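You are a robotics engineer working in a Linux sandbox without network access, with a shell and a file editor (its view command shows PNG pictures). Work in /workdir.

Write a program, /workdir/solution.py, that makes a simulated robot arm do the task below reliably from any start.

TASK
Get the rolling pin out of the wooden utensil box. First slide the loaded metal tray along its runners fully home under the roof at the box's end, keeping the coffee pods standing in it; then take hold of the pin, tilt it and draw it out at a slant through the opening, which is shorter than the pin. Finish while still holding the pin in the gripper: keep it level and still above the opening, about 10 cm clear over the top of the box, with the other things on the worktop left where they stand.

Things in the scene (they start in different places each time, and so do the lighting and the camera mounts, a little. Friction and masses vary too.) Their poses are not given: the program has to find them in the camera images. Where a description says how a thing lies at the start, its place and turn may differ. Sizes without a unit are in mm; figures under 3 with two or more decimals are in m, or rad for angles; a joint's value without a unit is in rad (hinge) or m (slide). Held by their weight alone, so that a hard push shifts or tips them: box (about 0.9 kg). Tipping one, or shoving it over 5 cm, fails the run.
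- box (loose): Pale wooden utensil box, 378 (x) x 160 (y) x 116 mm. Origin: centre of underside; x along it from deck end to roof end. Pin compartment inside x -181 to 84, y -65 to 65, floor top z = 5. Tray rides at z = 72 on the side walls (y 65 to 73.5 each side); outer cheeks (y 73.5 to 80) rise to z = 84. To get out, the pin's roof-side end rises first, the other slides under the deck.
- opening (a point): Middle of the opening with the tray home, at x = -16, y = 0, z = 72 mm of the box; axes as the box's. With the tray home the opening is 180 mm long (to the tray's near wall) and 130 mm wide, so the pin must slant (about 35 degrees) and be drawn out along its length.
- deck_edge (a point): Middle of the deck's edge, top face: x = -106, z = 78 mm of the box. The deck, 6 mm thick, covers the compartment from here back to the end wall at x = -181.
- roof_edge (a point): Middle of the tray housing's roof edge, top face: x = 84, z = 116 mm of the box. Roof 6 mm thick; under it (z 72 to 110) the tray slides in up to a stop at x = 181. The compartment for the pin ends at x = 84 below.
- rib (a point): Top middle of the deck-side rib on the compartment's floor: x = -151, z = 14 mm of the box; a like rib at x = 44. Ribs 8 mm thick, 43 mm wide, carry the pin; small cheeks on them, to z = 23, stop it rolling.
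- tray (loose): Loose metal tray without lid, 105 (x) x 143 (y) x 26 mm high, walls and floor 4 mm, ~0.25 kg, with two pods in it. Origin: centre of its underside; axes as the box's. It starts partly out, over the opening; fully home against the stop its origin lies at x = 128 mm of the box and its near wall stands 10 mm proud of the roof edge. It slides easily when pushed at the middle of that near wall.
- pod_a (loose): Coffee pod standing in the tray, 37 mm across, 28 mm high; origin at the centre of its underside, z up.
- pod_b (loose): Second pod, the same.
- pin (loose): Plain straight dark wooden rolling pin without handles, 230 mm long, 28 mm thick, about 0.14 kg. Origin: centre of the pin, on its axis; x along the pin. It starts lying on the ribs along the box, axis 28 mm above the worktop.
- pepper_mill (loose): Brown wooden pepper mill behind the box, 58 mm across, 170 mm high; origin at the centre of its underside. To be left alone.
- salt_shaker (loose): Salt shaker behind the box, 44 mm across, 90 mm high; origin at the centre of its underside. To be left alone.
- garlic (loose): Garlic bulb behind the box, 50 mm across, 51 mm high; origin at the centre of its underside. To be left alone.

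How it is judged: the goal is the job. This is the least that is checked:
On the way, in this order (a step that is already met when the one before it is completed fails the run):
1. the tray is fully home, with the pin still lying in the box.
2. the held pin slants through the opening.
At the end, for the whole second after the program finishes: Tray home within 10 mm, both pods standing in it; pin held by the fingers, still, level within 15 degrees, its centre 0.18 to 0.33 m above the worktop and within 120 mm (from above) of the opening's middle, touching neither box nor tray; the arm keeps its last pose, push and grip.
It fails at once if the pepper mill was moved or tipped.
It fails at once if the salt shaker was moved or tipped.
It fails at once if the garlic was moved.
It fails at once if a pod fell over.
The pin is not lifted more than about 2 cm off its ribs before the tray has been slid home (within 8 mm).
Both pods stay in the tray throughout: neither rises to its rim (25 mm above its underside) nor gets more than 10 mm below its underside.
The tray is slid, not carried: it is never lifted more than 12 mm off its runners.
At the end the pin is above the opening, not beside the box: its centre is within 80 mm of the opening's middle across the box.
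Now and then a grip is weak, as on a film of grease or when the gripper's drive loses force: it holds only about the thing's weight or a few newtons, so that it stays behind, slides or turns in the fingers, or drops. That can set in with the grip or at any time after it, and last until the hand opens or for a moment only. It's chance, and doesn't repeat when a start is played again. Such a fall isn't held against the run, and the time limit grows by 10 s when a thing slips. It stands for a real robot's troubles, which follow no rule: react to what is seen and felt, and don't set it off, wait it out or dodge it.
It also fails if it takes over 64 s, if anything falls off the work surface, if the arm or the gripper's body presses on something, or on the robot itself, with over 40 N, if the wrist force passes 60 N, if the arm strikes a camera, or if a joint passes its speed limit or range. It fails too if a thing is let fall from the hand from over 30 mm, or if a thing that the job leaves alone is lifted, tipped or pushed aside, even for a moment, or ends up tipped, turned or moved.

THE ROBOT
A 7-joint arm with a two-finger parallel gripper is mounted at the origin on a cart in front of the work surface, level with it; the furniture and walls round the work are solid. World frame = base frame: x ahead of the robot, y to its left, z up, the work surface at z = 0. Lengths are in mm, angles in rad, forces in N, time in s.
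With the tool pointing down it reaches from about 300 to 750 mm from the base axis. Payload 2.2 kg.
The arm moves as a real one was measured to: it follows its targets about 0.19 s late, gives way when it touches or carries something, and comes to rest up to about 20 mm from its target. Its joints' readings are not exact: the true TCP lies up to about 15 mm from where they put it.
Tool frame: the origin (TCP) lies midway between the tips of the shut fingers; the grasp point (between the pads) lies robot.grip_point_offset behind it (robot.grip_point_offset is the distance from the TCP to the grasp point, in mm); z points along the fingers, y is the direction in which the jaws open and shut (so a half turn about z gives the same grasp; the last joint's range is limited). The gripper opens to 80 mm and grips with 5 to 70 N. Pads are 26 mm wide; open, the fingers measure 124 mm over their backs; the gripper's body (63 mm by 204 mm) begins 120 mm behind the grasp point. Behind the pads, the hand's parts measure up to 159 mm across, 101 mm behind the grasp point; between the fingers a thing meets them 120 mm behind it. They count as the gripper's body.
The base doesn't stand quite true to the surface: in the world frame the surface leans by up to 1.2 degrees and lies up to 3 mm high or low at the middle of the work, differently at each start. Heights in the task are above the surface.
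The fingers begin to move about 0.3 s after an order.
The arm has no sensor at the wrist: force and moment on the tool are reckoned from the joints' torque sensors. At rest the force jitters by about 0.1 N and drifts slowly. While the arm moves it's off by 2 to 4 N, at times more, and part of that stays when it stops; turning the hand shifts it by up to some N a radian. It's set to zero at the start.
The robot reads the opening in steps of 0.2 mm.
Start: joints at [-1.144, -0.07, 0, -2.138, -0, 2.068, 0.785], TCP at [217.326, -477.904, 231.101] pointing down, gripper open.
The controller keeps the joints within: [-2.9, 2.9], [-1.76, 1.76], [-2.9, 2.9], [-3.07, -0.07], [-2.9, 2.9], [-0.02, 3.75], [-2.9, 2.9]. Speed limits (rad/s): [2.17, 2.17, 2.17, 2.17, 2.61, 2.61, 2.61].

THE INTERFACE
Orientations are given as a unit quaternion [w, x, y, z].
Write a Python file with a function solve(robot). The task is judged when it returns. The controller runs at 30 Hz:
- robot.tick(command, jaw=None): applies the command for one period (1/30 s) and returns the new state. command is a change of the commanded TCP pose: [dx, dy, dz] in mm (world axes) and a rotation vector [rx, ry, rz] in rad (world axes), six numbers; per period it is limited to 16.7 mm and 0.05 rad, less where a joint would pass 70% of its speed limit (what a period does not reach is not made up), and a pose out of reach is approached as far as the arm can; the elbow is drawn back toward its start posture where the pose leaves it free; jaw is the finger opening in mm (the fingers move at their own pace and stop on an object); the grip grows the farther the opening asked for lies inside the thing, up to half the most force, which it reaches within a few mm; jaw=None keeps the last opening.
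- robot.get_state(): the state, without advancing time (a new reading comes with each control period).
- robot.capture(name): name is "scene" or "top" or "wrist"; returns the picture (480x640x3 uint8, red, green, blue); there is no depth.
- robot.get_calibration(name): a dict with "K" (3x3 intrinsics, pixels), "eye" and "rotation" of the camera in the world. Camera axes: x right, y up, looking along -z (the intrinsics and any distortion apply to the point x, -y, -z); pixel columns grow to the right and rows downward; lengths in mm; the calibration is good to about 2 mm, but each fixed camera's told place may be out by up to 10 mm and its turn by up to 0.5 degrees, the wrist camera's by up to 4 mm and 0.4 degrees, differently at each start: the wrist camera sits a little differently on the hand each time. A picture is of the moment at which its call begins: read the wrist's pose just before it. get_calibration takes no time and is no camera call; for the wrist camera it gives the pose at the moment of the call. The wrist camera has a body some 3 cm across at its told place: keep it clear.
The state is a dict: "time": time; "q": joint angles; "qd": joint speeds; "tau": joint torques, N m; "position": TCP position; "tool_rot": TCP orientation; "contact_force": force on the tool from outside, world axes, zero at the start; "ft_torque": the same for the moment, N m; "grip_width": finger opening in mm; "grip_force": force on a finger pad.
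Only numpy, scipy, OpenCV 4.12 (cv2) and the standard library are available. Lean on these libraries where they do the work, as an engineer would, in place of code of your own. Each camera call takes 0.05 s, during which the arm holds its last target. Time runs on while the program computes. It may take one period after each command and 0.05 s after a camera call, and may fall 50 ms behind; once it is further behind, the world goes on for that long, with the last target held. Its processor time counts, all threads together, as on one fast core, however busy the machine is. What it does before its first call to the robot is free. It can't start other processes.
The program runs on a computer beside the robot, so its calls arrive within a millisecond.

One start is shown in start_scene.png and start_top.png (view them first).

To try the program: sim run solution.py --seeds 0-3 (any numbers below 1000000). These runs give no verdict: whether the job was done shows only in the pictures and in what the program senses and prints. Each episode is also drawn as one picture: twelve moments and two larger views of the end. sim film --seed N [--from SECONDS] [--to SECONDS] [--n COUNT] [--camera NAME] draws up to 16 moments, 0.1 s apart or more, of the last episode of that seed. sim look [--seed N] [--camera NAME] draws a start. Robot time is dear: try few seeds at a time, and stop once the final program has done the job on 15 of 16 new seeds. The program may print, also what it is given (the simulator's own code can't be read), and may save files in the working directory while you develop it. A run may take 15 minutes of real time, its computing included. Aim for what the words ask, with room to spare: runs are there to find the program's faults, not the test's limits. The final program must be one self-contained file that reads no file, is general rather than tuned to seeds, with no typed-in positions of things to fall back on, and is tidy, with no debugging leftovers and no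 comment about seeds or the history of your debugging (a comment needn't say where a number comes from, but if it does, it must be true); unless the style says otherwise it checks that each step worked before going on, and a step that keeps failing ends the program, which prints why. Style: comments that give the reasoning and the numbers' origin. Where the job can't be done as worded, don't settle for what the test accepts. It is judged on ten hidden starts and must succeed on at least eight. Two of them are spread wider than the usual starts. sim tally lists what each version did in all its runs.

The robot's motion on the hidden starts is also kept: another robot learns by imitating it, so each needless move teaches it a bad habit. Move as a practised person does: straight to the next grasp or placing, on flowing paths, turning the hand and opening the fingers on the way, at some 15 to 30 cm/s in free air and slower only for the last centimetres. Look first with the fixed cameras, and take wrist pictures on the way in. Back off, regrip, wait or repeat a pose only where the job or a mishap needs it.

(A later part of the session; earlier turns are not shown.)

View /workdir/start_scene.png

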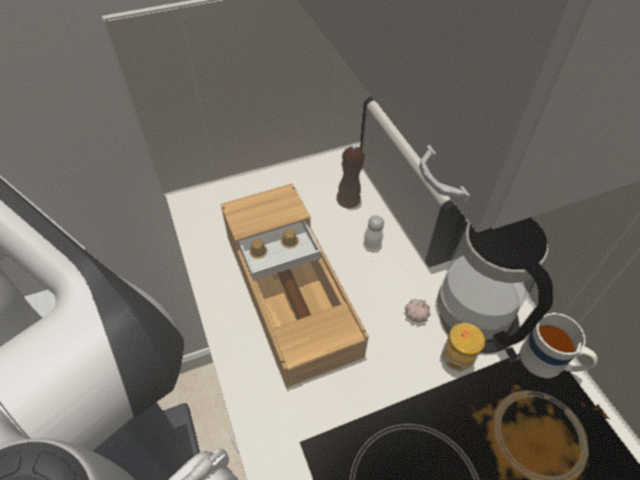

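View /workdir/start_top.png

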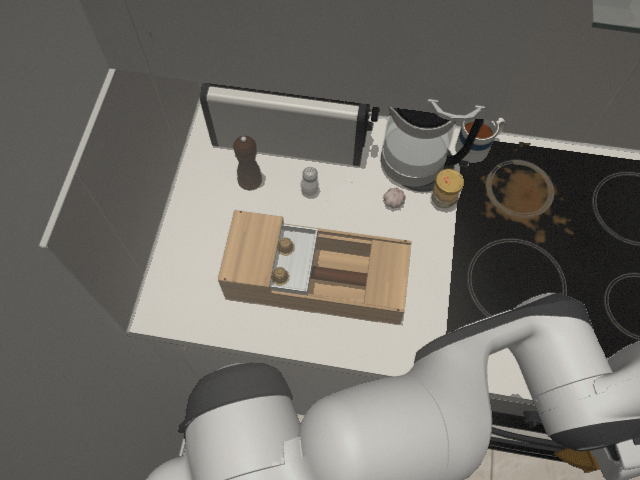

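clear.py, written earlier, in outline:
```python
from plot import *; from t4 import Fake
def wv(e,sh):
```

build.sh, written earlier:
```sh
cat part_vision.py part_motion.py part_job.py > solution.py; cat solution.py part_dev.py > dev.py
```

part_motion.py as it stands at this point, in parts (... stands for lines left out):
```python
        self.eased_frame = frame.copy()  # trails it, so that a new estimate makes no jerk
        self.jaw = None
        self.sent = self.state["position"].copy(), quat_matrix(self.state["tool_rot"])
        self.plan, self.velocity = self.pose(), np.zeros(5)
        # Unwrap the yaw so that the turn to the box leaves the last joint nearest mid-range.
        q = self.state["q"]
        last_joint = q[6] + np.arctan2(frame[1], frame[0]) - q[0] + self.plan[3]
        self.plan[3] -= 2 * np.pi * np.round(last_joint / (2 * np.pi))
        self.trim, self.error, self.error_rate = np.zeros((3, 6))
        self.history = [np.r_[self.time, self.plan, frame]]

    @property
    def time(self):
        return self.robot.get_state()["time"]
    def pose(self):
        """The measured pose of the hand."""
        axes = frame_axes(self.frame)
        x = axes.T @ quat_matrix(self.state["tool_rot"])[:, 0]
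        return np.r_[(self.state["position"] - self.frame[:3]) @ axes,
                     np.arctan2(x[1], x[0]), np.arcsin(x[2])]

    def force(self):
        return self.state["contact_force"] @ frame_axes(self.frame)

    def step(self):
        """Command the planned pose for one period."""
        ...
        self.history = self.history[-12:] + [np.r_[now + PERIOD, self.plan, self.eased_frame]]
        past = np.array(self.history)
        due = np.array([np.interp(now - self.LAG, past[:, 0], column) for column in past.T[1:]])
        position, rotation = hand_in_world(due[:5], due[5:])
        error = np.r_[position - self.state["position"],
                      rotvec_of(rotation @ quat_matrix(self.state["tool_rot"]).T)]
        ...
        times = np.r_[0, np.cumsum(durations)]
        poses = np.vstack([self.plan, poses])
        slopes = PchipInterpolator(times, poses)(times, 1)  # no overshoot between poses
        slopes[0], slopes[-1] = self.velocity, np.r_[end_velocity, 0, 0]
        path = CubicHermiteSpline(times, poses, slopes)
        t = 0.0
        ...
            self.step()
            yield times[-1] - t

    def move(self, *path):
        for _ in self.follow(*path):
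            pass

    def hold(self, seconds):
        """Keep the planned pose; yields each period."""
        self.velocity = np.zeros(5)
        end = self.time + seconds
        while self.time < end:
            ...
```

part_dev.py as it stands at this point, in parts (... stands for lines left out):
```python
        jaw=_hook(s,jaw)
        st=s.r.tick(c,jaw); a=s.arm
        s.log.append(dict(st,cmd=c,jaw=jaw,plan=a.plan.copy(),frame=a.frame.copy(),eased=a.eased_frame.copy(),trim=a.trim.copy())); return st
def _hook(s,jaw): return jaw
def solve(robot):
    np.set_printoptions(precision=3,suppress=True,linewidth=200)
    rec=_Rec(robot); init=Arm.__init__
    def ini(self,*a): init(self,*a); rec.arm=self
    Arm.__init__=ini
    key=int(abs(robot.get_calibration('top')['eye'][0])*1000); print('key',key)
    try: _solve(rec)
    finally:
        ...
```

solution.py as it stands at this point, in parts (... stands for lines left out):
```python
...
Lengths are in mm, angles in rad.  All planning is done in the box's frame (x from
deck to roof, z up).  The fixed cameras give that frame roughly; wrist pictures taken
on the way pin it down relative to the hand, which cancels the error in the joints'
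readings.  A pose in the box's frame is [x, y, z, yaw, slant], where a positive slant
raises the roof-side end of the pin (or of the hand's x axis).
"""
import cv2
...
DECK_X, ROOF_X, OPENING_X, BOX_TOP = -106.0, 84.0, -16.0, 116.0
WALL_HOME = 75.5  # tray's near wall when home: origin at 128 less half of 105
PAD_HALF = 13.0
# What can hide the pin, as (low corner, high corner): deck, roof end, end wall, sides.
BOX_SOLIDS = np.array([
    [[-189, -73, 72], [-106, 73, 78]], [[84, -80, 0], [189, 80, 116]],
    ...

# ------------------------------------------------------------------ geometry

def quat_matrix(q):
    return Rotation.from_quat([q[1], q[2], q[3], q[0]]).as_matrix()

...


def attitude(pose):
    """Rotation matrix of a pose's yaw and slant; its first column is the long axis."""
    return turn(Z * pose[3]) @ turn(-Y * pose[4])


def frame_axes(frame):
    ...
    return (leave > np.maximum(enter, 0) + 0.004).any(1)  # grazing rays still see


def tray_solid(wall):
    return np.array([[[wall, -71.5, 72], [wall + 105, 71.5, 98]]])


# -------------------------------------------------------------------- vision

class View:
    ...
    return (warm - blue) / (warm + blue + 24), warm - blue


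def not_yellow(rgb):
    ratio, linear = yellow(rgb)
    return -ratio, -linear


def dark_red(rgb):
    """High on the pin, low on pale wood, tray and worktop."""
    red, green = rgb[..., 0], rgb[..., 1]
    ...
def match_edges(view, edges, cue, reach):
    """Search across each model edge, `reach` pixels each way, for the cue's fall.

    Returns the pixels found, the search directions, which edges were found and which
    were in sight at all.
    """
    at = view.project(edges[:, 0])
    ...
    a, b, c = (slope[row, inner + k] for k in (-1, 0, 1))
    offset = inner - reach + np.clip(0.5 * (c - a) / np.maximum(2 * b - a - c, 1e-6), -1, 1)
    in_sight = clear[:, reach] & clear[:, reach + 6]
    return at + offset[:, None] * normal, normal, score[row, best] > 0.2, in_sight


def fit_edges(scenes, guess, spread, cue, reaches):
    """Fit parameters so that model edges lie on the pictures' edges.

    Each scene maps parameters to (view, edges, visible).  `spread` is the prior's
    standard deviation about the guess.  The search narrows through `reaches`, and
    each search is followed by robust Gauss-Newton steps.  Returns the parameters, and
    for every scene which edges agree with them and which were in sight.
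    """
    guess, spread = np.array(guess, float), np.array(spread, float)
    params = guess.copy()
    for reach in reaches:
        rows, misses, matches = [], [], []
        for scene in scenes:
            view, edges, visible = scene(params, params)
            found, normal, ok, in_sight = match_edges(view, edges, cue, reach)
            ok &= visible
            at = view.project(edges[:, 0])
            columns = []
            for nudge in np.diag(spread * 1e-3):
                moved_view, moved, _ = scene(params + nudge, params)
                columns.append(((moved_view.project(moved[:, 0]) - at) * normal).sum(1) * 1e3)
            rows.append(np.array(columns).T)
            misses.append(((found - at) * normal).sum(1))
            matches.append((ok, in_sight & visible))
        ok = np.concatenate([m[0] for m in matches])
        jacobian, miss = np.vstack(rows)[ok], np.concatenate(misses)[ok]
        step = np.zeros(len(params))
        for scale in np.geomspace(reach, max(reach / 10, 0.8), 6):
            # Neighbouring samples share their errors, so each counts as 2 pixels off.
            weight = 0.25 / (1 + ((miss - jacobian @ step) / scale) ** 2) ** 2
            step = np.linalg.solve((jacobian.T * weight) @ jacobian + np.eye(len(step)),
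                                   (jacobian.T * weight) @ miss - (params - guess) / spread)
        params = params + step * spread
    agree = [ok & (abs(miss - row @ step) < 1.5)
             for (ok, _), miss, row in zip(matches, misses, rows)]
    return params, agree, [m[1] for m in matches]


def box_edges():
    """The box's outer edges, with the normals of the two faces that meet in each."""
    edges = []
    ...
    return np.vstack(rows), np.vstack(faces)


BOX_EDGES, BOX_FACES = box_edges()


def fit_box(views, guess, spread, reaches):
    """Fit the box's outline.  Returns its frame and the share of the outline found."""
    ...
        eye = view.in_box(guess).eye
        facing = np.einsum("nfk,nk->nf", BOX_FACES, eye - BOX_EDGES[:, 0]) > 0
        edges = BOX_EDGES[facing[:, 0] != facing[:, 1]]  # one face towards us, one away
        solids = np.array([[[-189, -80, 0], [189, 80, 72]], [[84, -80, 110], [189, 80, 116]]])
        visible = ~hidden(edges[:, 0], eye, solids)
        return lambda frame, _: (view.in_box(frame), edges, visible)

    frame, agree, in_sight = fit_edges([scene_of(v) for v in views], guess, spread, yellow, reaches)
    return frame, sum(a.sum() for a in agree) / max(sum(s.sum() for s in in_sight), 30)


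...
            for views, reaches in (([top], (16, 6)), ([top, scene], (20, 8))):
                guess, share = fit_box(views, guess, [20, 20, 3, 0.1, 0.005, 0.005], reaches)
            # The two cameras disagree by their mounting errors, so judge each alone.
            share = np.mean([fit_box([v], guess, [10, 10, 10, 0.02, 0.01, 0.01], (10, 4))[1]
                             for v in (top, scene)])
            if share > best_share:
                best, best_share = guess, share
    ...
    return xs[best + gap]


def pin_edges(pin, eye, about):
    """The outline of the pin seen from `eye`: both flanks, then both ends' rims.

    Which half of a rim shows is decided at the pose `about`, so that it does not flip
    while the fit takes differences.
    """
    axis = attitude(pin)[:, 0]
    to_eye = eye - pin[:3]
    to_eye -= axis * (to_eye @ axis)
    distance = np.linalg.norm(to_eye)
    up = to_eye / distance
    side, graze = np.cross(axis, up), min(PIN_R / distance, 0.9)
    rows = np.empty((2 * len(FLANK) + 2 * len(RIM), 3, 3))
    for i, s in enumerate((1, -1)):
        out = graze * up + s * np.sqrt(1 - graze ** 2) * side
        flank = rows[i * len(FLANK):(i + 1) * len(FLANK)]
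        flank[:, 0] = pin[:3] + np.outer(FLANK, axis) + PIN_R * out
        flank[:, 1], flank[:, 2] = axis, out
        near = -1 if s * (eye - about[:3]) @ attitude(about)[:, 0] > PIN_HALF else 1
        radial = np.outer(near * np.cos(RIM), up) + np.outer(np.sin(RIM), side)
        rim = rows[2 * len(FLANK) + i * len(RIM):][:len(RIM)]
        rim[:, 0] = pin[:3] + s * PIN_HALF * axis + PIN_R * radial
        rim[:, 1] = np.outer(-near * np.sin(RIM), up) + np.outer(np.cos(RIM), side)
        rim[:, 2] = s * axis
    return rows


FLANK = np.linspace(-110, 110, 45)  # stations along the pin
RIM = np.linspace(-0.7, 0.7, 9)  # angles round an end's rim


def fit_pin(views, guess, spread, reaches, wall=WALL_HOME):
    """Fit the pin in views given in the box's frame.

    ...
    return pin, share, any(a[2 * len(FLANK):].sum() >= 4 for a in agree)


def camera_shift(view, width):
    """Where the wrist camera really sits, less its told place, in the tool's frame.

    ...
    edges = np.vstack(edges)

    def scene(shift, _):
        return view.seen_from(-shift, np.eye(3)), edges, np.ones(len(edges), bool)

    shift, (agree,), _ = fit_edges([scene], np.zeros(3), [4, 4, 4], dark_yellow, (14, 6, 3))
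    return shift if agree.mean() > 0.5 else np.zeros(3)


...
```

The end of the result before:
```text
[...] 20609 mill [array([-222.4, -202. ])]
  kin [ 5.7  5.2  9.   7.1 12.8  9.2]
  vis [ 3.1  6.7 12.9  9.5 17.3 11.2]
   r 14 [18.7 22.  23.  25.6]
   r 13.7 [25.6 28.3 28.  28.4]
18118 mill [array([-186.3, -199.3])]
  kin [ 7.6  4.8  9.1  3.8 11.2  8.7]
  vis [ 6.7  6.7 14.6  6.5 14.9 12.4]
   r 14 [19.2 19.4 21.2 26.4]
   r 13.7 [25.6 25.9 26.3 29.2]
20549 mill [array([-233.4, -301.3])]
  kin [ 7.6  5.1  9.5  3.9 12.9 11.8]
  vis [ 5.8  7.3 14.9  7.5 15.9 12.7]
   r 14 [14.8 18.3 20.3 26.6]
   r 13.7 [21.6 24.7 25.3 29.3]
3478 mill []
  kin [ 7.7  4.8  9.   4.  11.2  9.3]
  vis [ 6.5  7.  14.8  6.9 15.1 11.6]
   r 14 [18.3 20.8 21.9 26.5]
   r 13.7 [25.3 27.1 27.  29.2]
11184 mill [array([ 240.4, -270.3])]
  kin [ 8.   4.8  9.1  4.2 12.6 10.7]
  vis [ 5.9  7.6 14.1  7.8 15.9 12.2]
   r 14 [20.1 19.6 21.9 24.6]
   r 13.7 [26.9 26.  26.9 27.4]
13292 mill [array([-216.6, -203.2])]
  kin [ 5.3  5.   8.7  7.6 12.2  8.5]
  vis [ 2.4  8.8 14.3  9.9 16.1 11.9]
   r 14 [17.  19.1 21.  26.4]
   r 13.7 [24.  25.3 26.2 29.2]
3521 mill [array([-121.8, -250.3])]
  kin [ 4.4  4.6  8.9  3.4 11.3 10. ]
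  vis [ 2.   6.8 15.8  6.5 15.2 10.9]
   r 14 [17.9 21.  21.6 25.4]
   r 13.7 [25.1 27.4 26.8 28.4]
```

```bash
cd /workdir; cat > c2.py <<'E'
from clear import *
cols=[]
for k in [20609,13292,3521,14486]:
    d=load(k); S=d['shots']; e=S[2]; s=e['state']; sh=camera_shift(View.take(Fake(e),'wrist').seen_from(s['position'],quat_matrix(s['tool_rot'])),s['grip_width'])
    f=S[7]['frame']; pin=fit_pin([wv(S[6],sh).in_box(f)],[-45,0,28,0,0],[9,3,.1,.02,.001],(20,8,3))[0]; grip=relative(pin,hp(S[6]['state'],f))
    print(k)
    for l in [l for l in d['log'] if l['time']>S[6]['state']['time']][::6][:16]:
        p=pin_for(hp(l,f),grip); L=(p[0]-115*np.cos(p[4]),p[2]-115*np.sin(p[4]),p[4]); print('%.2f'%l['time'],np.array([L[0],L[1],np.degrees(L[2]),p[1]]),clr(*L))
E
python3 c2.py
```

```text
20609
8.50 [-160.3   28.    -0.    -1.6] [30.  30.3 69.5  0.   9.  20.7]
8.70 [-160.8   28.3   -0.    -1.8] [29.7 30.1 69.4  0.3  9.2 20.2]
8.95 [-165.5   31.2    2.5   -4.7] [24.2 19.8 58.6  3.6 12.2 14.9]
9.15 [-170.4   35.7    5.6   -1.3] [15.9 16.8 46.5  9.1 16.8  9.2]
9.40 [-165.8   36.3    9.9    3.4] [10.9 12.3 32.8  9.8 17.5 12.8]
9.60 [-162.1   34.8   13.     3.8] [ 9.6  8.9 27.   7.9 16.2 15.7]
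9.85 [-159.1   35.    16.5    2. ] [ 6.3  8.6 24.4  7.6 16.6 17.9]
10.05 [-154.1   34.5   19.     1.8] [ 5.8  6.1 19.7  7.3 16.3 22.3]
10.25 [-149.    34.1   21.4    1.9] [ 5.7  7.8 14.6  7.7 16.  26.9]
10.50 [-141.4   31.6   24.7    1.7] [ 8.  15.5 10.5 12.4 13.8 33.8]
10.70 [-131.1   30.2   28.     0.8] [11.1 22.5 11.3 21.7 12.9 43.3]
10.95 [-113.2   33.2   32.6   -0. ] [14.8 32.3 22.6 38.8 16.4 60.2]
11.15 [-100.    38.3   34.7   -3.1] [17.1 35.9 26.8 52.5 21.8 73. ]
11.40 [-84.3  60.1  34.1 -10.1] [13.8 43.3 34.  77.7 43.5 88.8]
11.60 [-83.2  97.2  28.1  -5.7] [29.1 59.3 48.1 99.8 79.8 98.6]
11.85 [-85.2 142.5  19.2   2.5] [ 57.2  80.4  66.7 133.  124.2 115.6]
13292
8.07 [-158.2   28.1   -0.1   -2.3] [29.9 30.2 69.2  0.1  8.9 22.8]
8.27 [-158.5   28.4   -0.    -2.7] [29.6 29.9 68.9  0.4  9.2 22.4]
8.47 [-161.6   29.3    1.8   -4.1] [26.9 22.5 61.8  1.5 10.4 18.9]
8.72 [-171.1   36.8    5.4   -2.4] [14.8 17.4 46.5 10.3 17.9  8.5]
8.92 [-166.9   37.2    9.     0.2] [10.9 13.4 34.7 10.7 18.3 11.9]
9.17 [-162.4   35.1   12.9    1.6] [ 9.3  9.1 27.2  8.3 16.5 15.5]
9.37 [-159.7   35.1   15.9    1.7] [ 6.8  8.6 24.9  7.7 16.6 17.5]
9.62 [-154.1   35.    18.9    1.8] [ 5.4  6.  19.6  7.7 16.7 22.3]
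9.82 [-148.6   34.4   21.4    2. ] [ 5.5  7.9 14.2  8.1 16.4 27.3]
10.07 [-141.2   30.8   24.7    1.4] [ 8.7 14.9 10.4 12.3 13.1 33.9]
10.27 [-131.    29.8   28.     0.5] [11.4 22.2 11.  21.5 12.5 43.4]
10.52 [-112.7   33.3   32.7   -0.1] [14.9 32.5 22.8 39.2 16.5 60.7]
10.72 [-100.6   38.2   34.7   -3. ] [16.9 36.2 27.1 51.9 21.7 72.5]
10.97 [-86.4  60.3  34.  -10.7] [11.8 44.4 35.1 76.2 43.7 86.8]
11.17 [-82.8  98.9  28.2  -5.4] [ 30.3  60.9  49.7 101.4  81.6  99.6]
11.42 [-85.3 142.7  19.1   2.3] [ 57.4  80.4  66.7 133.2 124.5 115.6]
3521
8.18 [-156.    28.    -0.    -2.5] [30.  30.  68.8  0.   9.  25. ]
8.38 [-156.6   28.4   -0.    -2.5] [29.6 29.6 68.5  0.4  9.4 24.4]
8.62 [-162.9   30.6    2.5    0.4] [24.9 19.2 58.3  2.9 11.6 17.5]
8.82 [-169.6   37.1    5.5    1.8] [14.7 15.8 45.2 10.4 18.2 10.1]
9.07 [-165.9   38.1    9.8    2.3] [ 9.2 12.2 31.9 11.6 19.3 12.7]
9.28 [-161.5   38.7   12.9    2.8] [ 6.1  8.2 25.3 11.5 20.  16.4]
9.53 [-158.3   36.8   16.5    2. ] [ 5.   7.8 23.1  9.3 18.3 18.7]
9.72 [-153.9   32.2   19.     1. ] [ 8.1  5.9 20.3  4.9 13.9 22.5]
9.97 [-148.    29.5   22.1    0. ] [ 9.6  6.2 15.2  5.  11.5 27.8]
10.18 [-141.2   29.    24.8    0.2] [10.3 13.8 10.6 11.6 11.3 33.9]
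10.38 [-131.1   30.1   28.1    0.2] [11.2 22.6 11.4 21.6 12.7 43.3]
10.62 [-112.6   33.7   32.7    0.1] [14.6 32.8 23.1 39.6 16.9 60.8]
10.82 [-100.8   38.3   34.8   -2.5] [16.7 36.6 27.5 51.8 21.8 72.2]
11.07 [-88.5  60.   34.  -10.4] [ 9.7 45.4 36.1 74.2 43.4 84.7]
11.28 [-84.5  98.8  28.4  -5.9] [ 28.8  62.1  51.1 100.2  81.5  98. ]
11.53 [-84.6 142.9  19.2   1.2] [ 57.9  80.5  66.8 133.7 124.7 116.3]
14486
7.80 [-165.1   28.    -0.    -0.2] [30.  31.3 70.6  0.   9.  15.9]
8.00 [-165.5   29.2    0.    -2.4] [28.8 30.2 69.5  1.2 10.2 15.5]
8.25 [-168.9   30.     2.7   -4.4] [25.  22.1 60.2  2.6 11.  11.4]
8.45 [-169.8   35.1    5.7   -3.5] [16.3 16.3 46.2  8.5 16.2  9.8]
8.70 [-165.8   36.6    9.9    0.1] [10.6 12.3 32.5 10.1 17.8 12.8]
8.90 [-162.6   34.4   13.     2.1] [ 9.9  9.4 27.7  7.6 15.7 15.2]
9.15 [-159.1   33.    16.5    1.4] [ 8.3  8.6 25.   5.6 14.6 17.9]
9.35 [-154.2   31.9   19.     1.1] [ 8.3  6.2 20.7  4.6 13.6 22.2]
9.60 [-147.8   30.9   22.1    1. ] [ 8.4  7.1 14.5  6.  12.9 28. ]
9.80 [-141.    30.4   24.8    1.4] [ 9.1 14.8 10.4 12.3 12.7 34.1]
10.00 [-131.    31.2   28.     1.1] [10.3 23.4 12.2 22.2 13.8 43.4]
10.25 [-112.4   34.    32.7    0.9] [14.5 32.9 23.2 39.9 17.2 61. ]
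10.45 [-100.2   40.5   34.6   -1.6] [15.2 37.5 28.3 53.6 24.  72.9]
10.70 [-84.5  64.1  33.7  -6.4] [13.7 45.8 36.4 79.8 47.4 88.8]
10.90 [-82.2  99.   27.8  -2.3] [ 30.9  59.8  48.5 101.8  81.6 100.3]
11.15 [-85.8 141.6  19.2   1.8] [ 56.2  79.8  66.1 132.  123.4 114.7]
```

```bash
cd /workdir; python3 - <<'E'
s=open('part_vision.py').read()
def rep(a,b):
    global s
    assert s.count(a)==1,a
    s=s.replace(a,b)
rep('''readings.  A pose in the box's frame is [x, y, z, yaw, slant], where a positive slant
raises the roof-side end of the pin (or of the hand's x axis).''','''readings.  A pose in the box's frame is [x, y, z, yaw, slant, roll], where a positive
slant raises the roof-side end of the pin (or of the hand's x axis) and roll turns about
that axis.''')
rep('''    """Rotation matrix of a pose's yaw and slant; its first column is the long axis."""
    return turn(Z * pose[3]) @ turn(-Y * pose[4])
''','''    return turn(Z * pose[3]) @ turn(-Y * pose[4]) @ turn(X * pose[5])


def long_axis(pose):
    yaw, slant = pose[3:5]
    return np.array([np.cos(yaw) * np.cos(slant), np.sin(yaw) * np.cos(slant), np.sin(slant)])


def angles_of(axis):
    """The yaw and slant of a unit vector."""
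    return np.arctan2(axis[1], axis[0]), np.arcsin(axis[2])
''')
rep('''def not_yellow(rgb):
    ratio, linear = yellow(rgb)
    return -ratio, -linear


''','')
rep("axis = attitude(pin)[:, 0]","axis = long_axis(pin)")
rep("attitude(about)[:, 0]","long_axis(about)")
rep("min(PIN_R / distance, 0.9)","min(SEEN_R / distance, 0.9)")
rep("+ PIN_R * out","+ SEEN_R * out")
rep("+ PIN_R * radial","+ RIM_R * radial")
rep('''

FLANK = np.linspace(-110, 110, 45)  # stations along the pin
RIM = np.linspace(-0.7, 0.7, 9)  # angles round an end's rim
''','')
rep('''def pin_edges(''','''FLANK = np.linspace(-105, 105, 43)  # stations along the pin
RIM = np.linspace(-0.7, 0.7, 9)  # angles round an end's rim
SEEN_R = 13.65  # the radius at which pictures of the resting pin give its true height
RIM_R = 11.5  # the ends are rounded off


def pin_edges(''')
a=s.index('def fit_pin('); b=s.index('def camera_shift')
s=s[:a]+'''def fit_pin(view, guess, spread, reaches):
    """Fit the pin in a view given in the box's frame, the tray being home.

    Returns its pose (the roll, which does not show, is the guess's), the share of its
    outline found, and whether an end was found.
    """
    def scene(pin, about):
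        return view, pin_edges(pin, view.eye, about)

    pin, agree, in_sight = fit_edges([(scene, PIN_HIDERS)], guess[:5], spread, dark_red, reaches)
    share = agree.sum() / max(in_sight.sum(), 20)
    return np.r_[pin, guess[5]], share, agree[2 * len(FLANK):].sum() >= 4


def spot_pin(view):
    """The pin's pose with nothing known beforehand, or None; the view is in the box's frame.

    Each reddish blob gives a line, and by its width a distance.  Either end of the blob
    may be a true end of the pin or only where it is hidden, so both are tried.
    """
    red, clear = dark_red(view.image)[0], view.clear > 0
    wood = np.median(red[clear & (yellow(view.image)[0] > np.percentile(yellow(view.image)[0][clear], 85))])
    mask = cv2.morphologyEx(((red > wood + 0.05) & clear).astype(np.uint8), cv2.MORPH_OPEN,
                            np.ones((7, 7), np.uint8))
    blobs = cv2.findContours(mask, cv2.RETR_EXTERNAL, cv2.CHAIN_APPROX_SIMPLE)[0]
    best, best_share = None, 0.6
    for blob in sorted(blobs, key=cv2.contourArea, reverse=True)[:3]:
        centre, size, degrees = cv2.minAreaRect(blob)
        length, width = max(size), cv2.contourArea(blob) / max(size)
        if length < 1.5 * width or width < 12:
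            continue
        angle = np.radians(degrees) + (np.pi / 2 if size[1] > size[0] else 0)
        half = length / 2 * np.array([np.cos(angle), np.sin(angle)])
        rays = view.rays(centre + np.outer([0, 1, -1], half))
        middle = rays[0] * view.K[0, 0] * 2 * PIN_R / width
        across = np.cross(rays[1], rays[2])  # normal of the plane through eye and pin
        level = unit(np.cross(Z, across))
        level *= np.sign(level[0])
        rising = unit(np.cross(across, level))
        rising *= np.sign(rising[2])
        for slant in (0.0, 0.35):  # lying, or leaning on the tray or the roof
            axis = np.cos(slant) * level + np.sin(slant) * rising
            for ray in rays[1:]:
                end = np.linalg.lstsq(np.c_[-axis, ray], middle, rcond=None)[0][0]
                place = view.eye + middle + axis * (end - np.sign(end) * PIN_HALF)
                pin, share, has_end = fit_pin(view, np.r_[place, angles_of(axis), 0],
                                              [30, 30, 40, 0.1, 0.3], (14, 8, 4, 3))
                if has_end and share > best_share and -10 < pin[2] < 160:
                    best, best_share = pin, share
    return best


'''+s[b:]
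# one scene interface: (function, solids that can hide its edges)
a=s.index('def fit_edges('); b=s.index('def box_edges')
s=s[:a]+'''def fit_edges(scenes, guess, spread, cue, reaches):
    """Fit parameters so that model edges lie on the pictures' edges.

    A scene is a function from (parameters, parameters being linearised about) to (view,
    edges), paired with the solids that can hide those edges.  `spread` is the prior's
    standard deviation about the guess.  The search narrows through `reaches`, and each
    search is followed by a robust Gauss-Newton step.  Returns the parameters, which
    edges agree with them, and which were in sight.
    """
    guess, spread = np.array(guess, float), np.array(spread, float)
    params = guess.copy()
    for reach in reaches:
        parts = []
        for scene, solids in scenes:
            view, edges = scene(params, params)
            at = view.project(edges[:, 0])
            miss, normal, found, in_sight = match_edges(view, edges, cue, reach)
            in_sight &= ~hidden(edges[:, 0], view.eye, solids)
            columns = []
            for nudge in np.diag(spread * 1e-3):
                moved_view, moved = scene(params + nudge, params)
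                columns.append(((moved_view.project(moved[:, 0]) - at) * normal).sum(1) * 1e3)
            parts.append((np.array(columns).T, miss, found & in_sight, in_sight))
        jacobian, miss, found, in_sight = (np.concatenate(part) for part in zip(*parts))
        step = np.zeros(len(params))
        for scale in np.geomspace(reach, max(reach / 10, 0.8), 6):
            # Neighbouring samples share their errors, so each counts as 2 pixels off.
            weight = found * 0.25 / (1 + ((miss - jacobian @ step) / scale) ** 2) ** 2
            step = np.linalg.solve((jacobian.T * weight) @ jacobian + np.eye(len(step)),
                                   (jacobian.T * weight) @ miss - (params - guess) / spread)
        params = params + step * spread
    return params, found & (abs(miss - jacobian @ step) < 1.5), in_sight


'''+s[b:]
rep('''    Returns the pixels found, the search directions, which edges were found and which
    were in sight at all.''','''    Returns how far along the search direction it lies, those directions, which edges
    were found and which were in sight at all.''')
rep("return at + offset[:, None] * normal, normal,","return offset, normal,")
rep('''        solids = np.array([[[-189, -80, 0], [189, 80, 72]], [[84, -80, 110], [189, 80, 116]]])
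        visible = ~hidden(edges[:, 0], eye, solids)
        return lambda frame, _: (view.in_box(frame), edges, visible)''','''        return lambda frame, _: (view.in_box(frame), edges), BOX_HIDERS''')
rep("sum(a.sum() for a in agree) / max(sum(s.sum() for s in in_sight), 30)","agree.sum() / max(in_sight.sum(), 30)")
rep('''        return view.seen_from(-shift, np.eye(3)), edges, np.ones(len(edges), bool)

    shift, (agree,), _ = fit_edges([scene], np.zeros(3), [4, 4, 4], dark_yellow, (14, 6, 3))''','''        return view.seen_from(-shift, np.eye(3)), edges

    shift, agree, _ = fit_edges([(scene, np.empty((0, 2, 3)))], np.zeros(3), [4, 4, 4],
                                dark_yellow, (14, 6, 3))''')
rep('''

def tray_solid(wall):
    return np.array([[[wall, -71.5, 72], [wall + 105, 71.5, 98]]])
''','')
a=s.index('# What can hide the pin'); b=s.index('PERIOD =')
s=s[:a]+'''# Solids as (low corner, high corner).  The box's outline can be hidden by its body and
# its roof; the pin by the deck, the roof end, the end wall, the sides and the tray.
BOX_HIDERS = np.array([[[-189, -80, 0], [189, 80, 72]], [[84, -80, 110], [189, 80, 116]]], float)
PIN_HIDERS = np.array([
    [[-189, -73, 72], [-106, 73, 78]], [[84, -80, 0], [189, 80, 116]],
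    [[-189, -80, 0], [-181, 80, 78]],
    [[-189, 65, 0], [84, 80, 72]], [[-189, 73.5, 0], [84, 80, 84]],
    [[-189, -80, 0], [84, -65, 72]], [[-189, -80, 0], [84, -73.5, 84]],
    [[WALL_HOME, -71.5, 72], [181, 71.5, 98]]], float)

'''+s[b:]
rep('''def quat_matrix''','''def unit(vector):
    return vector / np.linalg.norm(vector)


def quat_matrix''')
rep('''    red, clear = dark_red(view.image)[0], view.clear > 0
    wood = np.median(red[clear & (yellow(view.image)[0] > np.percentile(yellow(view.image)[0][clear], 85))])
''','''    red, clear = dark_red(view.image)[0], view.clear > 0
    yellowness = yellow(view.image)[1]
    wood = np.median(red[clear & (yellowness >= np.percentile(yellowness[clear], 90))])
''')
open('part_vision.py','w').write(s)

s=open('part_motion.py').read()
rep("self.pose(), np.zeros(5)","self.pose(), np.zeros(6)")
rep('''        x = axes.T @ quat_matrix(self.state["tool_rot"])[:, 0]
        return np.r_[(self.state["position"] - self.frame[:3]) @ axes,
                     np.arctan2(x[1], x[0]), np.arcsin(x[2])]
''','''        hand = axes.T @ quat_matrix(self.state["tool_rot"]) @ HAND_DOWN
        return np.r_[(self.state["position"] - self.frame[:3]) @ axes,
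                     angles_of(hand[:, 0]), np.arctan2(hand[2, 1], hand[2, 2])]
''')
rep('''    def force(self):
        return self.state["contact_force"] @ frame_axes(self.frame)
''','''    def pressing(self, limit):
        """Whether the force has changed by over `limit` N since the present move began.

        The reading is off by many N after the hand has turned, so only a change counts.
        """
        return np.linalg.norm(self.force - self.force_before) > limit

    def stop(self):
        """Give up the move and the pressure built up in it."""
        self.plan, self.velocity, self.trim = self.pose(), np.zeros(6), np.zeros(6)
        self.eased_frame = self.frame.copy()
        self.history = [np.r_[self.time, self.plan, self.frame]]
        self.error, self.error_rate = np.zeros((2, 6))
''')
rep('''        self.history = [np.r_[self.time, self.plan, frame]]
''','''        self.history = [np.r_[self.time, self.plan, frame]]
        self.force = self.force_before = self.state["contact_force"]
''')
rep("due[:5], due[5:]","due[:6], due[6:]")
rep('''self.jaw)

''','''self.jaw)
        self.force = self.force + 0.4 * (self.state["contact_force"] - self.force)

''')
rep("np.r_[end_velocity, 0, 0]","np.r_[end_velocity, 0, 0, 0]")
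rep("        t = 0.0\n","        t, self.force_before = 0.0, self.force\n")
rep('''    def move(self, *path):
        for _ in self.follow(*path):
            pass
''','''    def move(self, durations, poses, end_velocity=(0, 0, 0), limit=20.0):
        """Follow a path; returns False if it was given up because the hand met something."""
        for _ in self.follow(durations, poses, end_velocity):
            if self.pressing(limit):
                self.stop()
                return False
        return True
''')
rep("        self.velocity = np.zeros(5)","        self.velocity = np.zeros(6)")
open('part_motion.py','w').write(s)
E
cat > part_job.py <<'E'


# ------------------------------------------------------------------- the job

JAW_OPEN = 52.0  # 12 mm free each side of the pin, and the fingers' backs clear the walls
JAW_TIGHT = 42.0  # for a pin that has rolled towards a wall
PUSH_SLANT = 0.14  # tips lead: the fingers clear the roof and the camera sees its edge
PUSH_Z = 83.0  # puts the tips' leading corners at the middle of the wall (72 to 98)
PUSH_END = WALL_HOME - PAD_HALF + 3.5  # a little past the stop: the arm's give takes it up
HOME_SLACK = 4.0  # the wall is seen to about 2 mm
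GRIP_DEPTH = 16.0  # pin's axis behind the tips: well on the pads, tips 7 mm off the floor
PIN_ON_RIBS = np.array([-48.5, 0, PIN_REST_Z, 0, 0, 0])  # mid-compartment; 17 mm play in x
FINAL_PIN = np.array([OPENING_X, 0, BOX_TOP + 100 + PIN_R, 0, 0, 0])  # 10 cm clear of the box
SURVEY = np.array([-70.0, 0, 215, 0, 0.17, 0])  # shows the box and the worktop round it

# The way out, as (seconds, x and z of the pin's deck-side end, slant in degrees).  It is
# smoothed from a search for the widest clearance at each slant.  The narrowest place is
# near 20 degrees, with some 6 mm each to the deck above, the rib below and the tray ahead.
WAY_OUT = np.array([
    (0.45, -166, 34, 5), (0.45, -163, 33.5, 12), (0.40, -157, 32, 17.5), (0.30, -150, 30.5, 21),
    (0.30, -141, 29, 25), (0.30, -123, 32, 30),  # the high end is over the roof: draw it along
    (0.28, -100, 39, 35), (0.28, -82, 64, 33),  # the low end leaves the deck and rises
    (0.35, -86, 118, 22)])


def pin_in_hand(pin, hand):
    return np.r_[(pin[:3] - hand[:3]) @ attitude(hand), pin[3:] - hand[3:]]


def pin_for(hand, grip):
    return np.r_[hand[:3] + attitude(hand) @ grip[:3], hand[3:] + grip[3:]]


def hand_for(pin, grip):
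    hand = pin - grip
    hand[:3] = pin[:3] - attitude(hand) @ grip[:3]
    return hand


def low_end(pin):
    """The middle of the pin's deck-side end."""
    return pin[:3] - PIN_HALF * long_axis(pin)


def under_deck(pin):
    x, y, z = low_end(pin)
    return x < DECK_X + 20 and abs(y) < 65 and z < 66


def grasp_for(pin):
    """The hand's pose and opening for taking the pin at its centre, where gravity won't turn it."""
    pin, opening, floor = pin.copy(), JAW_OPEN, 0.0
    pin[5] = 0.0
    if abs(pin[1]) < 65 and abs(pin[0]) < 189:
        floor = 5.0
        if abs(pin[1]) > 12 and pin[2] < 100:
            # Near a wall.  Keep the outer tip inside it, and lean the hand away until that
            # finger's back, which thickens by 0.36 mm per mm, clears the wall's top.
            opening, side = JAW_TIGHT, np.sign(pin[1])
            pin[1] = side * min(abs(pin[1]), 61 - opening / 2)
            room = 61 - opening / 2 - abs(pin[1])
            pin[5] = side * np.arctan(max(0.36 - room / max(84 - pin[2] + GRIP_DEPTH, 20), 0))
    hand = hand_for(pin, np.r_[0, 0, GRIP_DEPTH, 0, 0, 0])
    hand[2] = max(hand[2], floor + 3 + opening / 2 * abs(np.sin(pin[5])))
    return hand, opening


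def way_out(pin):
    """The pin's poses from where it lies to the finish, and the seconds to each."""
    if under_deck(pin):
        poses, seconds = [], []
        for duration, x, z, degrees in WAY_OUT:
            slant = np.radians(degrees)
            if slant > pin[4] + 0.03 or z > 60:  # a leaning pin joins the way part-way
                # One lying off the middle comes back to it once it is off the rib.
                off = np.clip((30 - degrees) / 10, 0, 1) if z < 35 else 0.0
                poses.append([x + PIN_HALF * np.cos(slant), off * pin[1],
                              z + PIN_HALF * np.sin(slant), 0, slant, off * pin[5]])
                seconds.append(duration if seconds else max(duration, 0.45))
        return np.vstack([pin, poses, FINAL_PIN]), np.r_[0, seconds, 0.9]
    # A dropped pin with nothing over it: up, drawing its lower end away from any corner.
    lifted = pin + np.r_[np.clip(60 * pin[4], -20, 20) * long_axis(pin) + 25 * Z, 0, 0, 0]
    clear = lifted.copy()
    clear[2] = max(lifted[2] + 30, BOX_TOP + 40 + PIN_HALF * abs(np.sin(pin[4])))
    far = max(np.linalg.norm(FINAL_PIN[:3] - clear[:3]) / 150, abs(pin[3]) / 0.8, 0.8)
    return (np.array([pin, lifted, clear, FINAL_PIN]),
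            np.array([0, 0.5, 0.2 + (clear[2] - lifted[2]) / 200, far]))


class Job:
    def __init__(self, robot):
        self.robot = robot
        top, scene = View.take(robot, "top"), View.take(robot, "scene")
        state = robot.get_state()
        fingers = View.take(robot, "wrist")
        fingers = fingers.seen_from(state["position"], quat_matrix(state["tool_rot"]))
        self.camera_shift = camera_shift(fingers, state["grip_width"])
        frame = find_box(top, scene)
        for view in (top, scene):  # the tray against the box as that same camera sees it
            self.wall = find_tray(view.in_box(fit_box([view], frame, FIXED_SPREAD, (10, 4))[0]))
            if self.wall is not None:
                break
        else:
            raise Failure("the fixed cameras do not show the tray")
        self.arm = Arm(robot, frame)
        self.grip = None  # the pin's pose in the hand
        self.grip_seen = None  # the same as the pictures give it, biases and all

    # ---- looking ----

    def look(self, rough=False):
        """Take a wrist picture and refit the box to it.

        Returns the view in the box's frame, and whether the box was recognised in it.
        """
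        self.arm.state = state = self.robot.get_state()
        view = View.take(self.robot, "wrist")
        tool = quat_matrix(state["tool_rot"])
        view.eye += tool @ self.camera_shift
        mask_fingers(view.seen_from(state["position"], tool), state["grip_width"])
        if rough:  # fixed cameras and joint readings together may be 30 mm out
            frame, share = fit_box([view], self.arm.frame, [20, 20, 10, 0.03, 0.012, 0.012],
                                   (48, 14, 4))
        else:
            frame, share = fit_box([view], self.arm.frame, [5, 5, 2, 0.01, 0.003, 0.003], (16, 4))
        if share > 0.5:
            self.arm.frame = frame
        return view.in_box(self.arm.frame), share > 0.5

    def look_for_tray(self, rough=False):
        """Refit the box and the tray's wall, stopping for another picture if one fails."""
        for _ in range(3):
            view, recognised = self.look(rough)
            wall = find_tray(view) if recognised else None
            if wall is not None:
                self.wall = wall
                return view
            rough = True
            self.arm.move([0.5], [self.arm.plan + [-10, 0, 20, 0, 0, 0]])
        raise Failure("the wrist camera does not show the box and the tray")

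    def look_at_grip(self):
        """The pin's pose in the hand as a new picture gives it, or None."""
        view, _ = self.look()
        hand = self.arm.pose()
        expected = pin_for(hand, self.grip if self.grip_seen is None else self.grip_seen)
        spread = [10, 3, 5, 0.03, 0.1]
        best = fit_pin(view, expected, spread, (14, 4))
        if best[1] < 0.75 or not best[2]:  # it may have slid or swung out of that search
            for swing in (0, -0.3, 0.3):
                fit = fit_pin(view, expected + [0, 0, 0, 0, swing, 0], spread, (60, 14, 4))
                if fit[1] > best[1] + 0.05:
                    best = fit
        return pin_in_hand(best[0], hand) if best[1] > 0.5 else None

    # ---- the tray ----

    def slide_tray_home(self):
        """Push the tray with both fingertips, which keeps it square between its cheeks.

        Ends on the way back to the pin, and returns the view that showed the tray home.
        """
        arm = self.arm

        def at(x, z=PUSH_Z):
            return [x, 0, z, 0, PUSH_SLANT, 0]

        # From here the camera has the roof's edge in sight wherever the tray stands.
        arm.jaw = JAW_OPEN
        lookout = at(max(self.wall - 50, -45), 175)
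        if not arm.move([arm.time_to(lookout, 210)], [lookout], (50, 0, -100), limit=35):
            raise Failure("the hand met something on its way to the box")
        self.look_for_tray(rough=True)
        arm.move([0.45], [at(self.wall - 36, 122)], (20, 0, -110))
        self.look_for_tray()
        for _ in range(3):
            # Meet the wall at about 5 cm/s and ease into the stop, so that the pods keep
            # their feet.  The tray takes 1 to 2 N; 7 N would soon be shoving the box.
            touch = min(self.wall - PAD_HALF, PUSH_END - 12)
            if arm.move([0.5, 0.3, max((PUSH_END - 8 - touch) / 75, 0.15), 0.35],
                        [at(touch - 12, PUSH_Z + 3), at(touch), at(PUSH_END - 8), at(PUSH_END)],
                        limit=7):
                for _ in arm.hold(0.4):  # let the lagging hand arrive
                    if arm.pose()[0] > PUSH_END - 1.5 or arm.pressing(5):
                        break
            if arm.pose()[0] > PUSH_END - 15:
                arm.move([0.7], [[-12, 0, 74, 0, 0.04, 0]], (-110, 0, -70))
            else:  # stopped short: step back and up to see why
                arm.move([0.7], [at(max(arm.plan[0] - 35, -60), 130)])
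            view = self.look_for_tray()
            if self.wall > WALL_HOME - HOME_SLACK:
                return view
            print(f"the tray is {WALL_HOME - self.wall:.0f} mm short of home; pushing again")
        raise Failure("the tray will not slide home")

    # ---- the pin ----

    def resting_pin(self, view, guess):
        """The pin's pose if the view shows it lying on its ribs, else None."""
        guess = np.r_[guess[0], PIN_ON_RIBS[1:]]
        pin, share, has_end = fit_pin(view, guess, [15, 3, 0.3, 0.02, 0.002], (30, 8, 3))
        return pin if share > 0.7 and has_end else None

    def search_pin(self):
        """Rise, find a dropped pin wherever it lies, and come down to just above it."""
        arm = self.arm
        arm.jaw = JAW_OPEN
        if arm.plan[2] < 130:  # straight up out of the box first
            clear = np.r_[arm.plan[:2], 140, arm.plan[3:] / 2]
            arm.move([arm.time_to(clear, 170, 0.5), arm.time_to(SURVEY, 400)], [clear, SURVEY])
        else:
            arm.move([arm.time_to(SURVEY, 170, 0.6)], [SURVEY])
        before = None
        for _ in range(12):  # two pictures must agree, since it may still be rolling
            for _ in arm.hold(0.2):
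                pass
            pin = spot_pin(self.look(rough=True)[0])
            if pin is not None and before is not None and abs(pin - before)[:2].max() < 4:
                break
            before = pin
        else:
            raise Failure("the dropped pin is not to be seen lying still")
        # Height and slant come from the pin's width in the picture, so look again from near.
        hand, arm.jaw = grasp_for(pin)
        over = hand + [0, 0, 60, 0, 0, 0]
        high = np.r_[over[:2], max(over[2] + 15, 150), over[3:]]
        arm.move([arm.time_to(high, 170, 0.6), 0.3 + (high[2] - over[2]) / 200], [high, over],
                 (0, 0, -40))
        view, _ = self.look()
        near, share, has_end = fit_pin(view, pin, [15, 10, 15, 0.05, 0.08], (24, 8, 3))
        if share > 0.6:
            pin = near
        if np.allclose(pin[1:5], PIN_ON_RIBS[1:5], rtol=0, atol=[5, 5, 0.04, 0.03]):
            pin[[2, 4]] = PIN_REST_Z, 0  # back on its ribs, whose height is known
        return pin

    def grasp(self, pin):
        """Close on the pin; returns its pose once it is firmly held, else None."""
        arm = self.arm
        hand, arm.jaw = grasp_for(pin)
        for left in arm.follow([arm.time_to(hand, 75, 0.5)], [hand]):
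            if arm.pressing(12):
                arm.stop()
                print("the fingers met something on their way to the pin")
                return None
            if left < 0.1:  # the fingers start 0.3 s late, the hand arrives 0.2 s late
                arm.jaw = 0.0
        for _ in arm.hold(1.0):
            if arm.state["grip_force"] > 25:
                break
        if not self.holding() or self.weak():
            print("the fingers did not close firmly on the pin")
            return None
        hand = arm.pose()
        self.grip, self.grip_seen = pin_in_hand(np.r_[pin[:5], hand[5]], hand), None
        self.grip[[1, 3]] = 0  # the pads centre and align it
        self.grip_seen = self.look_at_grip()
        if self.grip_seen is None:
            print("the pin is not to be seen in the fingers")
            return None
        # The picture is best along the pin; height and slant are known better from how it lay.
        self.grip[0] = self.grip_seen[0]
        arm.trim[2] += 5  # the sag from its weight and from the joints' friction reversing
        return pin_for(arm.pose(), self.grip)

    def holding(self):
        return 20 < self.arm.state["grip_width"] < 32  # 28 mm, less the pads' give

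    def weak(self):
        return self.arm.state["grip_force"] < 12  # a sound grip reads about 35 N

    def slipped(self):
        """Look at the pin in the hand; if it has moved, take up its new pose."""
        seen = self.look_at_grip()
        if seen is None:
            return True
        change = (seen - self.grip_seen) * [1, 0, 1, 0, 1, 0]
        # Pictures of a steady pin differ by up to 2 mm and 0.04 rad.
        if abs(change[:3]).max() < 4.5 and abs(change[4]) < 0.07:
            return False
        self.grip, self.grip_seen = self.grip + change, seen
        self.grip[4] = np.clip(self.grip[4], -0.5, 0.5)  # the hand can follow no further
        return True

    def carry(self, poses, seconds, firmly=True):
        """Take the pin through the poses, watching the grip.

        Returns "done", "lost", "blocked", "weak" or "slipped", and how many poses were passed.
        """
        arm = self.arm
        seconds = np.r_[max(seconds[0], 0.4), seconds[1:], 0.35]  # the last: the hand's lag
        hands = [hand_for(pose, self.grip) for pose in (*poses, poses[-1])]
        looked = firm = arm.time
        for left in arm.follow(seconds, hands):
            passed = min((np.cumsum(seconds) <= seconds.sum() - left).sum(), len(poses))
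            if not self.holding():
                return "lost", passed
            if arm.pressing(15):
                arm.stop()
                return "blocked", passed
            if not self.weak():
                firm = arm.time
            elif firmly and arm.time - firm > 0.25:
                return "weak", passed
            if arm.time - looked > 0.35 or left == 0:
                if self.slipped():
                    return "slipped", passed
                looked = arm.time
        return "done", len(poses)

    def draw_out(self, pin):
        """Draw the held pin out to the finish; returns whether it got there.

        If the grip fails, the pin is taken back the way it came, since only opening the hand
        cures a weak grip and the pin must not be let fall.
        """
        poses, seconds = way_out(pin)
        outcome, passed = self.carry(poses[1:], seconds[1:])
        seated = self.grip[2] > 8 and abs(self.grip[0]) < 30 and abs(self.grip[4]) < 0.4
        if outcome == "slipped" and seated and passed >= len(poses) - 3:
            # Already out and still well between the pads: go on unless it slips again.
            ahead = min(passed + 1, len(poses) - 1)
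            outcome, more = self.carry(poses[ahead:], seconds[ahead:])
            passed = ahead - 1 + more
        if outcome == "done":
            return True
        print(f"pin {outcome} on the way out; taking it afresh")
        back, back_seconds = poses[passed::-1], np.r_[0.5, seconds[passed:0:-1]]
        for _ in range(12):  # planned anew each time the pin moves in the hand
            if outcome == "lost" or len(back) == 0:
                break
            outcome, passed = self.carry(back, back_seconds, firmly=False)
            if outcome != "slipped":
                break
            back, back_seconds = back[passed:], back_seconds[passed:]
        return False

    def let_go(self, pin):
        """Open the hand; returns the pin's pose if it lies on its ribs below, else None."""
        arm = self.arm
        if arm.state["grip_width"] < 20:
            return None  # already gone: open on the way up, clear of it
        arm.jaw = JAW_OPEN if abs(arm.plan[1]) < 12 else JAW_TIGHT
        for _ in arm.hold(1.0):
            if arm.state["grip_width"] > arm.jaw - 2:
                break
        return self.resting_pin(self.look()[0], pin)

    def run(self):
        view = self.slide_tray_home()
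        pin = self.resting_pin(view, PIN_ON_RIBS)
        for _ in range(5):  # a retry takes some 10 s of the 64
            if pin is None:
                pin = self.search_pin()
            held = self.grasp(pin)
            if held is not None and self.draw_out(held):
                return
            pin = self.let_go(pin)
        raise Failure("the pin could not be got out in five tries")


def solve(robot):
    try:
        Job(robot).run()
    except Failure as why:
        print("stopped:", why)
E
python3 - <<'E'
s=open('/workdir/part_vision.py').read()
s=s.replace('''            share = np.mean([fit_box([v], guess, [10, 10, 10, 0.02, 0.01, 0.01], (10, 4))[1]
                             for v in (top, scene)])''','''            share = np.mean([fit_box([v], guess, FIXED_SPREAD, (10, 4))[1] for v in (top, scene)])''')
s=s.replace('''BOX_EDGES, BOX_FACES = box_edges()
''','''BOX_EDGES, BOX_FACES = box_edges()
FIXED_SPREAD = [10, 10, 10, 0.02, 0.01, 0.01]  # how far out one fixed camera may put the box
''')
open('/workdir/part_vision.py','w').write(s)
s=open('/workdir/part_dev.py').read()
s=s.replace("def _hook(s,jaw): return jaw\n",'''import json as _j
def _hook(s,jaw):
    """Test only: loosen the fingers at a chosen time after the first grip, to exercise recovery."""
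    plan=_j.load(open('/workdir/inject.json')).get(str(s.key)) if not hasattr(s,'inj') else s.inj
    s.inj=plan; st=s.r.get_state()
    if plan is None: return jaw
    if not hasattr(s,'t0') and st['grip_force']>25: s.t0=st['time']
    if hasattr(s,'t0') and jaw==0 and plan[0]<st['time']-s.t0+.3<plan[0]+plan[1]: return plan[2]
    return jaw
def _trace(cls,name):
    f=getattr(cls,name)
    def g(self,*a,**k):
        r=f(self,*a,**k); print('  %.2f %s'%(self.arm.time,name),r if name!='slide_tray_home' else self.wall, self.grip if name in('grasp','carry') else ''); return r
    setattr(cls,name,g)
for _n in ('slide_tray_home','resting_pin','search_pin','grasp','carry'): _trace(Job,_n)
''').replace("print('key',key)","print('key',key); rec.key=key").replace("precision=3","precision=2")
open('/workdir/part_dev.py','w').write(s)
E
echo '{"5896":[0.3,0.5,31],"21264":[1.3,0.5,31],"14486":[2.0,0.5,31],"20609":[2.5,0.5,31],"18118":[3.1,0.5,31],"20549":[4.0,0.5,31]}' > inject.json
sh build.sh; sim run dev.py --seeds 0-5
```

```text
seed 0: ran (17.45 s, 0.07 s of it while the program computed)
  peaks (forces smoothed over 0.04 s; joint_speed as a share of its limit): {'wrist_N': 14.79, 'joint_speed': 0.56}
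  printed:
    key 5896
      6.13 slide_tray_home 76.0 
      6.13 resting_pin [-44.84  -0.31  27.99  -0.     0.     0.  ] 
      7.62 grasp [-44.8   -2.37  28.45   0.    -0.    -0.01] [ 0.53  0.   15.65  0.   -0.    0.  ]
      8.23 carry ('weak', np.int64(1)) [ 0.53  0.   15.65  0.   -0.    0.  ]
    pin weak on the way out; taking it afresh
      8.65 carry ('slipped', np.int64(0)) [ 1.29  0.    6.93  0.   -0.22  0.  ]
      9.48 carry ('slipped', np.int64(1)) [ 2.48  0.    1.45  0.   -0.33  0.  ]
      9.97 carry ('blocked', np.int64(1)) [ 2.48  0.    1.45  0.   -0.33  0.  ]
      10.65 resting_pin [-42.66  -1.74  27.97  -0.01   0.     0.  ] 
      11.70 grasp [-39.28  -3.67  26.08  -0.02  -0.    -0.  ] [ 4.81  0.   17.37  0.   -0.    0.  ]
      16.08 carry ('done', 10) [ 4.81  0.   17.37  0.   -0.    0.  ]
seed 1: ran (19.79 s, 0.06 s of it while the program computed)
  peaks (forces smoothed over 0.04 s; joint_speed as a share of its limit): {'wrist_N': 4.6, 'joint_speed': 0.37}
  printed:
    key 21264
      6.90 slide_tray_home 76.0 
      6.90 resting_pin [-51.86   0.01  28.01   0.     0.     0.  ] 
      8.42 grasp [-51.13  -2.53  29.81   0.    -0.     0.  ] [ 1.91  0.   16.24  0.   -0.    0.  ]
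      10.03 carry ('weak', np.int64(4)) [ 1.91  0.   16.24  0.   -0.    0.  ]
    pin weak on the way out; taking it afresh
      10.40 carry ('lost', np.int64(0)) [ 1.91  0.   16.24  0.   -0.    0.  ]
      13.21 search_pin [-42.54  -1.25  27.32   0.01   0.08   0.  ] 
      14.56 grasp [-39.53  -1.64  27.05   0.     0.08   0.  ] [ 3.6   0.   17.57  0.   -0.    0.  ]
      18.49 carry ('done', 9) [ 3.6   0.   17.57  0.   -0.    0.  ]
seed 2: ran (20.01 s, 0.24 s of it while the program computed)
  peaks (forces smoothed over 0.04 s; joint_speed as a share of its limit): {'wrist_N': 5.92, 'joint_speed': 0.47}
  printed:
    key 14486
      6.42 slide_tray_home 76.0 
      6.42 resting_pin [-50.01  -0.33  27.99  -0.     0.     0.  ] 
      7.93 grasp [-48.92  -1.12  28.3    0.    -0.    -0.  ] [ 2.18  0.   15.99  0.   -0.    0.  ]
      10.25 carry ('weak', np.int64(6)) [ 2.18  0.   15.99  0.   -0.    0.  ]
    pin weak on the way out; taking it afresh
      10.62 carry ('lost', np.int64(0)) [ 2.18  0.   15.99  0.   -0.    0.  ]
      13.37 search_pin [-32.63  -1.37  22.3   -0.01   0.09   0.  ] 
      14.72 grasp [-31.6   -2.88  21.69  -0.02   0.09  -0.  ] [ 1.44  0.   14.29  0.   -0.    0.  ]
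      18.65 carry ('done', 9) [ 1.44  0.   14.29  0.   -0.    0.  ]
seed 3: ran (19.72 s, 0.09 s of it while the program computed)
  peaks (forces smoothed over 0.04 s; joint_speed as a share of its limit): {'wrist_N': 3.12, 'joint_speed': 0.4}
  printed:
    key 20609
      6.99 slide_tray_home 75.0 
      6.99 resting_pin [-45.48  -0.34  28.01  -0.01   0.     0.  ] 
      8.47 grasp [-44.49  -1.59  28.13   0.01  -0.    -0.  ] [ 1.93  0.   16.55  0.   -0.    0.  ]
      11.28 carry ('weak', np.int64(8)) [ 1.93  0.   16.55  0.   -0.    0.  ]
    pin weak on the way out; taking it afresh
      11.64 carry ('lost', np.int64(0)) [ 1.93  0.   16.55  0.   -0.    0.  ]
      14.26 search_pin [-38.87 -15.97  53.75  -0.04   0.35   0.  ] 
      15.51 grasp [-39.04 -16.1   54.32  -0.04   0.35   0.  ] [ 0.41  0.   17.79  0.    0.    0.  ]
      18.43 carry ('done', 6) [ 0.41  0.   17.79  0.    0.    0.  ]
seed 4: ran (20.64 s, 0.09 s of it while the program computed)
  peaks (forces smoothed over 0.04 s; joint_speed as a share of its limit): {'wrist_N': 4.8, 'joint_speed': 0.41}
  printed:
    key 18118
      6.30 slide_tray_home 75.5 
      6.30 resting_pin [-41.3   -0.21  27.99  -0.    -0.     0.  ] 
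      7.75 grasp [-40.96  -2.47  28.02   0.01  -0.    -0.01] [ 1.02  0.   15.39  0.   -0.    0.  ]
      11.08 carry ('slipped', np.int64(9)) [ 1.02  0.   15.39  0.   -0.    0.  ]
      11.35 carry ('weak', np.int64(0)) [ 1.02  0.   15.39  0.   -0.    0.  ]
    pin weak on the way out; taking it afresh
      11.55 carry ('lost', np.int64(0)) [ 1.02  0.   15.39  0.   -0.    0.  ]
      14.00 search_pin [-34.18  -2.81  27.1    0.01   0.08   0.  ] 
      15.32 grasp [-33.21  -3.03  26.81   0.     0.08   0.  ] [ 1.36  0.   18.08  0.    0.    0.  ]
      19.25 carry ('done', 9) [ 1.36  0.   18.08  0.    0.    0.  ]
seed 5: ran (19.7 s)
  peaks (forces smoothed over 0.04 s; joint_speed as a share of its limit): {'wrist_N': 4.38, 'joint_speed': 0.45}
  printed:
    key 20549
      6.70 slide_tray_home 76.0 
      6.70 resting_pin [-42.19  -0.31  27.99  -0.     0.     0.  ] 
      8.18 grasp [-42.52  -2.97  28.7    0.01  -0.    -0.  ] [ 0.54  0.   16.26  0.   -0.    0.  ]
      12.52 carry ('weak', 10) [ 0.54  0.   16.26  0.   -0.    0.  ]
    pin weak on the way out; taking it afresh
      12.85 carry ('lost', np.int64(0)) [ 0.54  0.   16.26  0.   -0.    0.  ]
      14.97 search_pin [-18.25  -3.03 110.56  -0.01   0.22   0.  ] 
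      16.32 grasp [-19.72  -4.84 110.19  -0.01   0.22   0.  ] [-0.01  0.   17.54  0.    0.    0.  ]
      18.40 carry ('done', 3) [-0.01  0.   17.54  0.    0.    0.  ]
seed 0 drawn, picture: /workdir/pics/film_26_0.png
seed 1 drawn, picture: /workdir/pics/film_26_1.png
seed 2 drawn, picture: /workdir/pics/film_26_2.png
seed 3 drawn, picture: /workdir/pics/film_26_3.png
seed 4 drawn, picture: /workdir/pics/film_26_4.png
seed 5 drawn, picture: /workdir/pics/film_26_5.png
6 run
```

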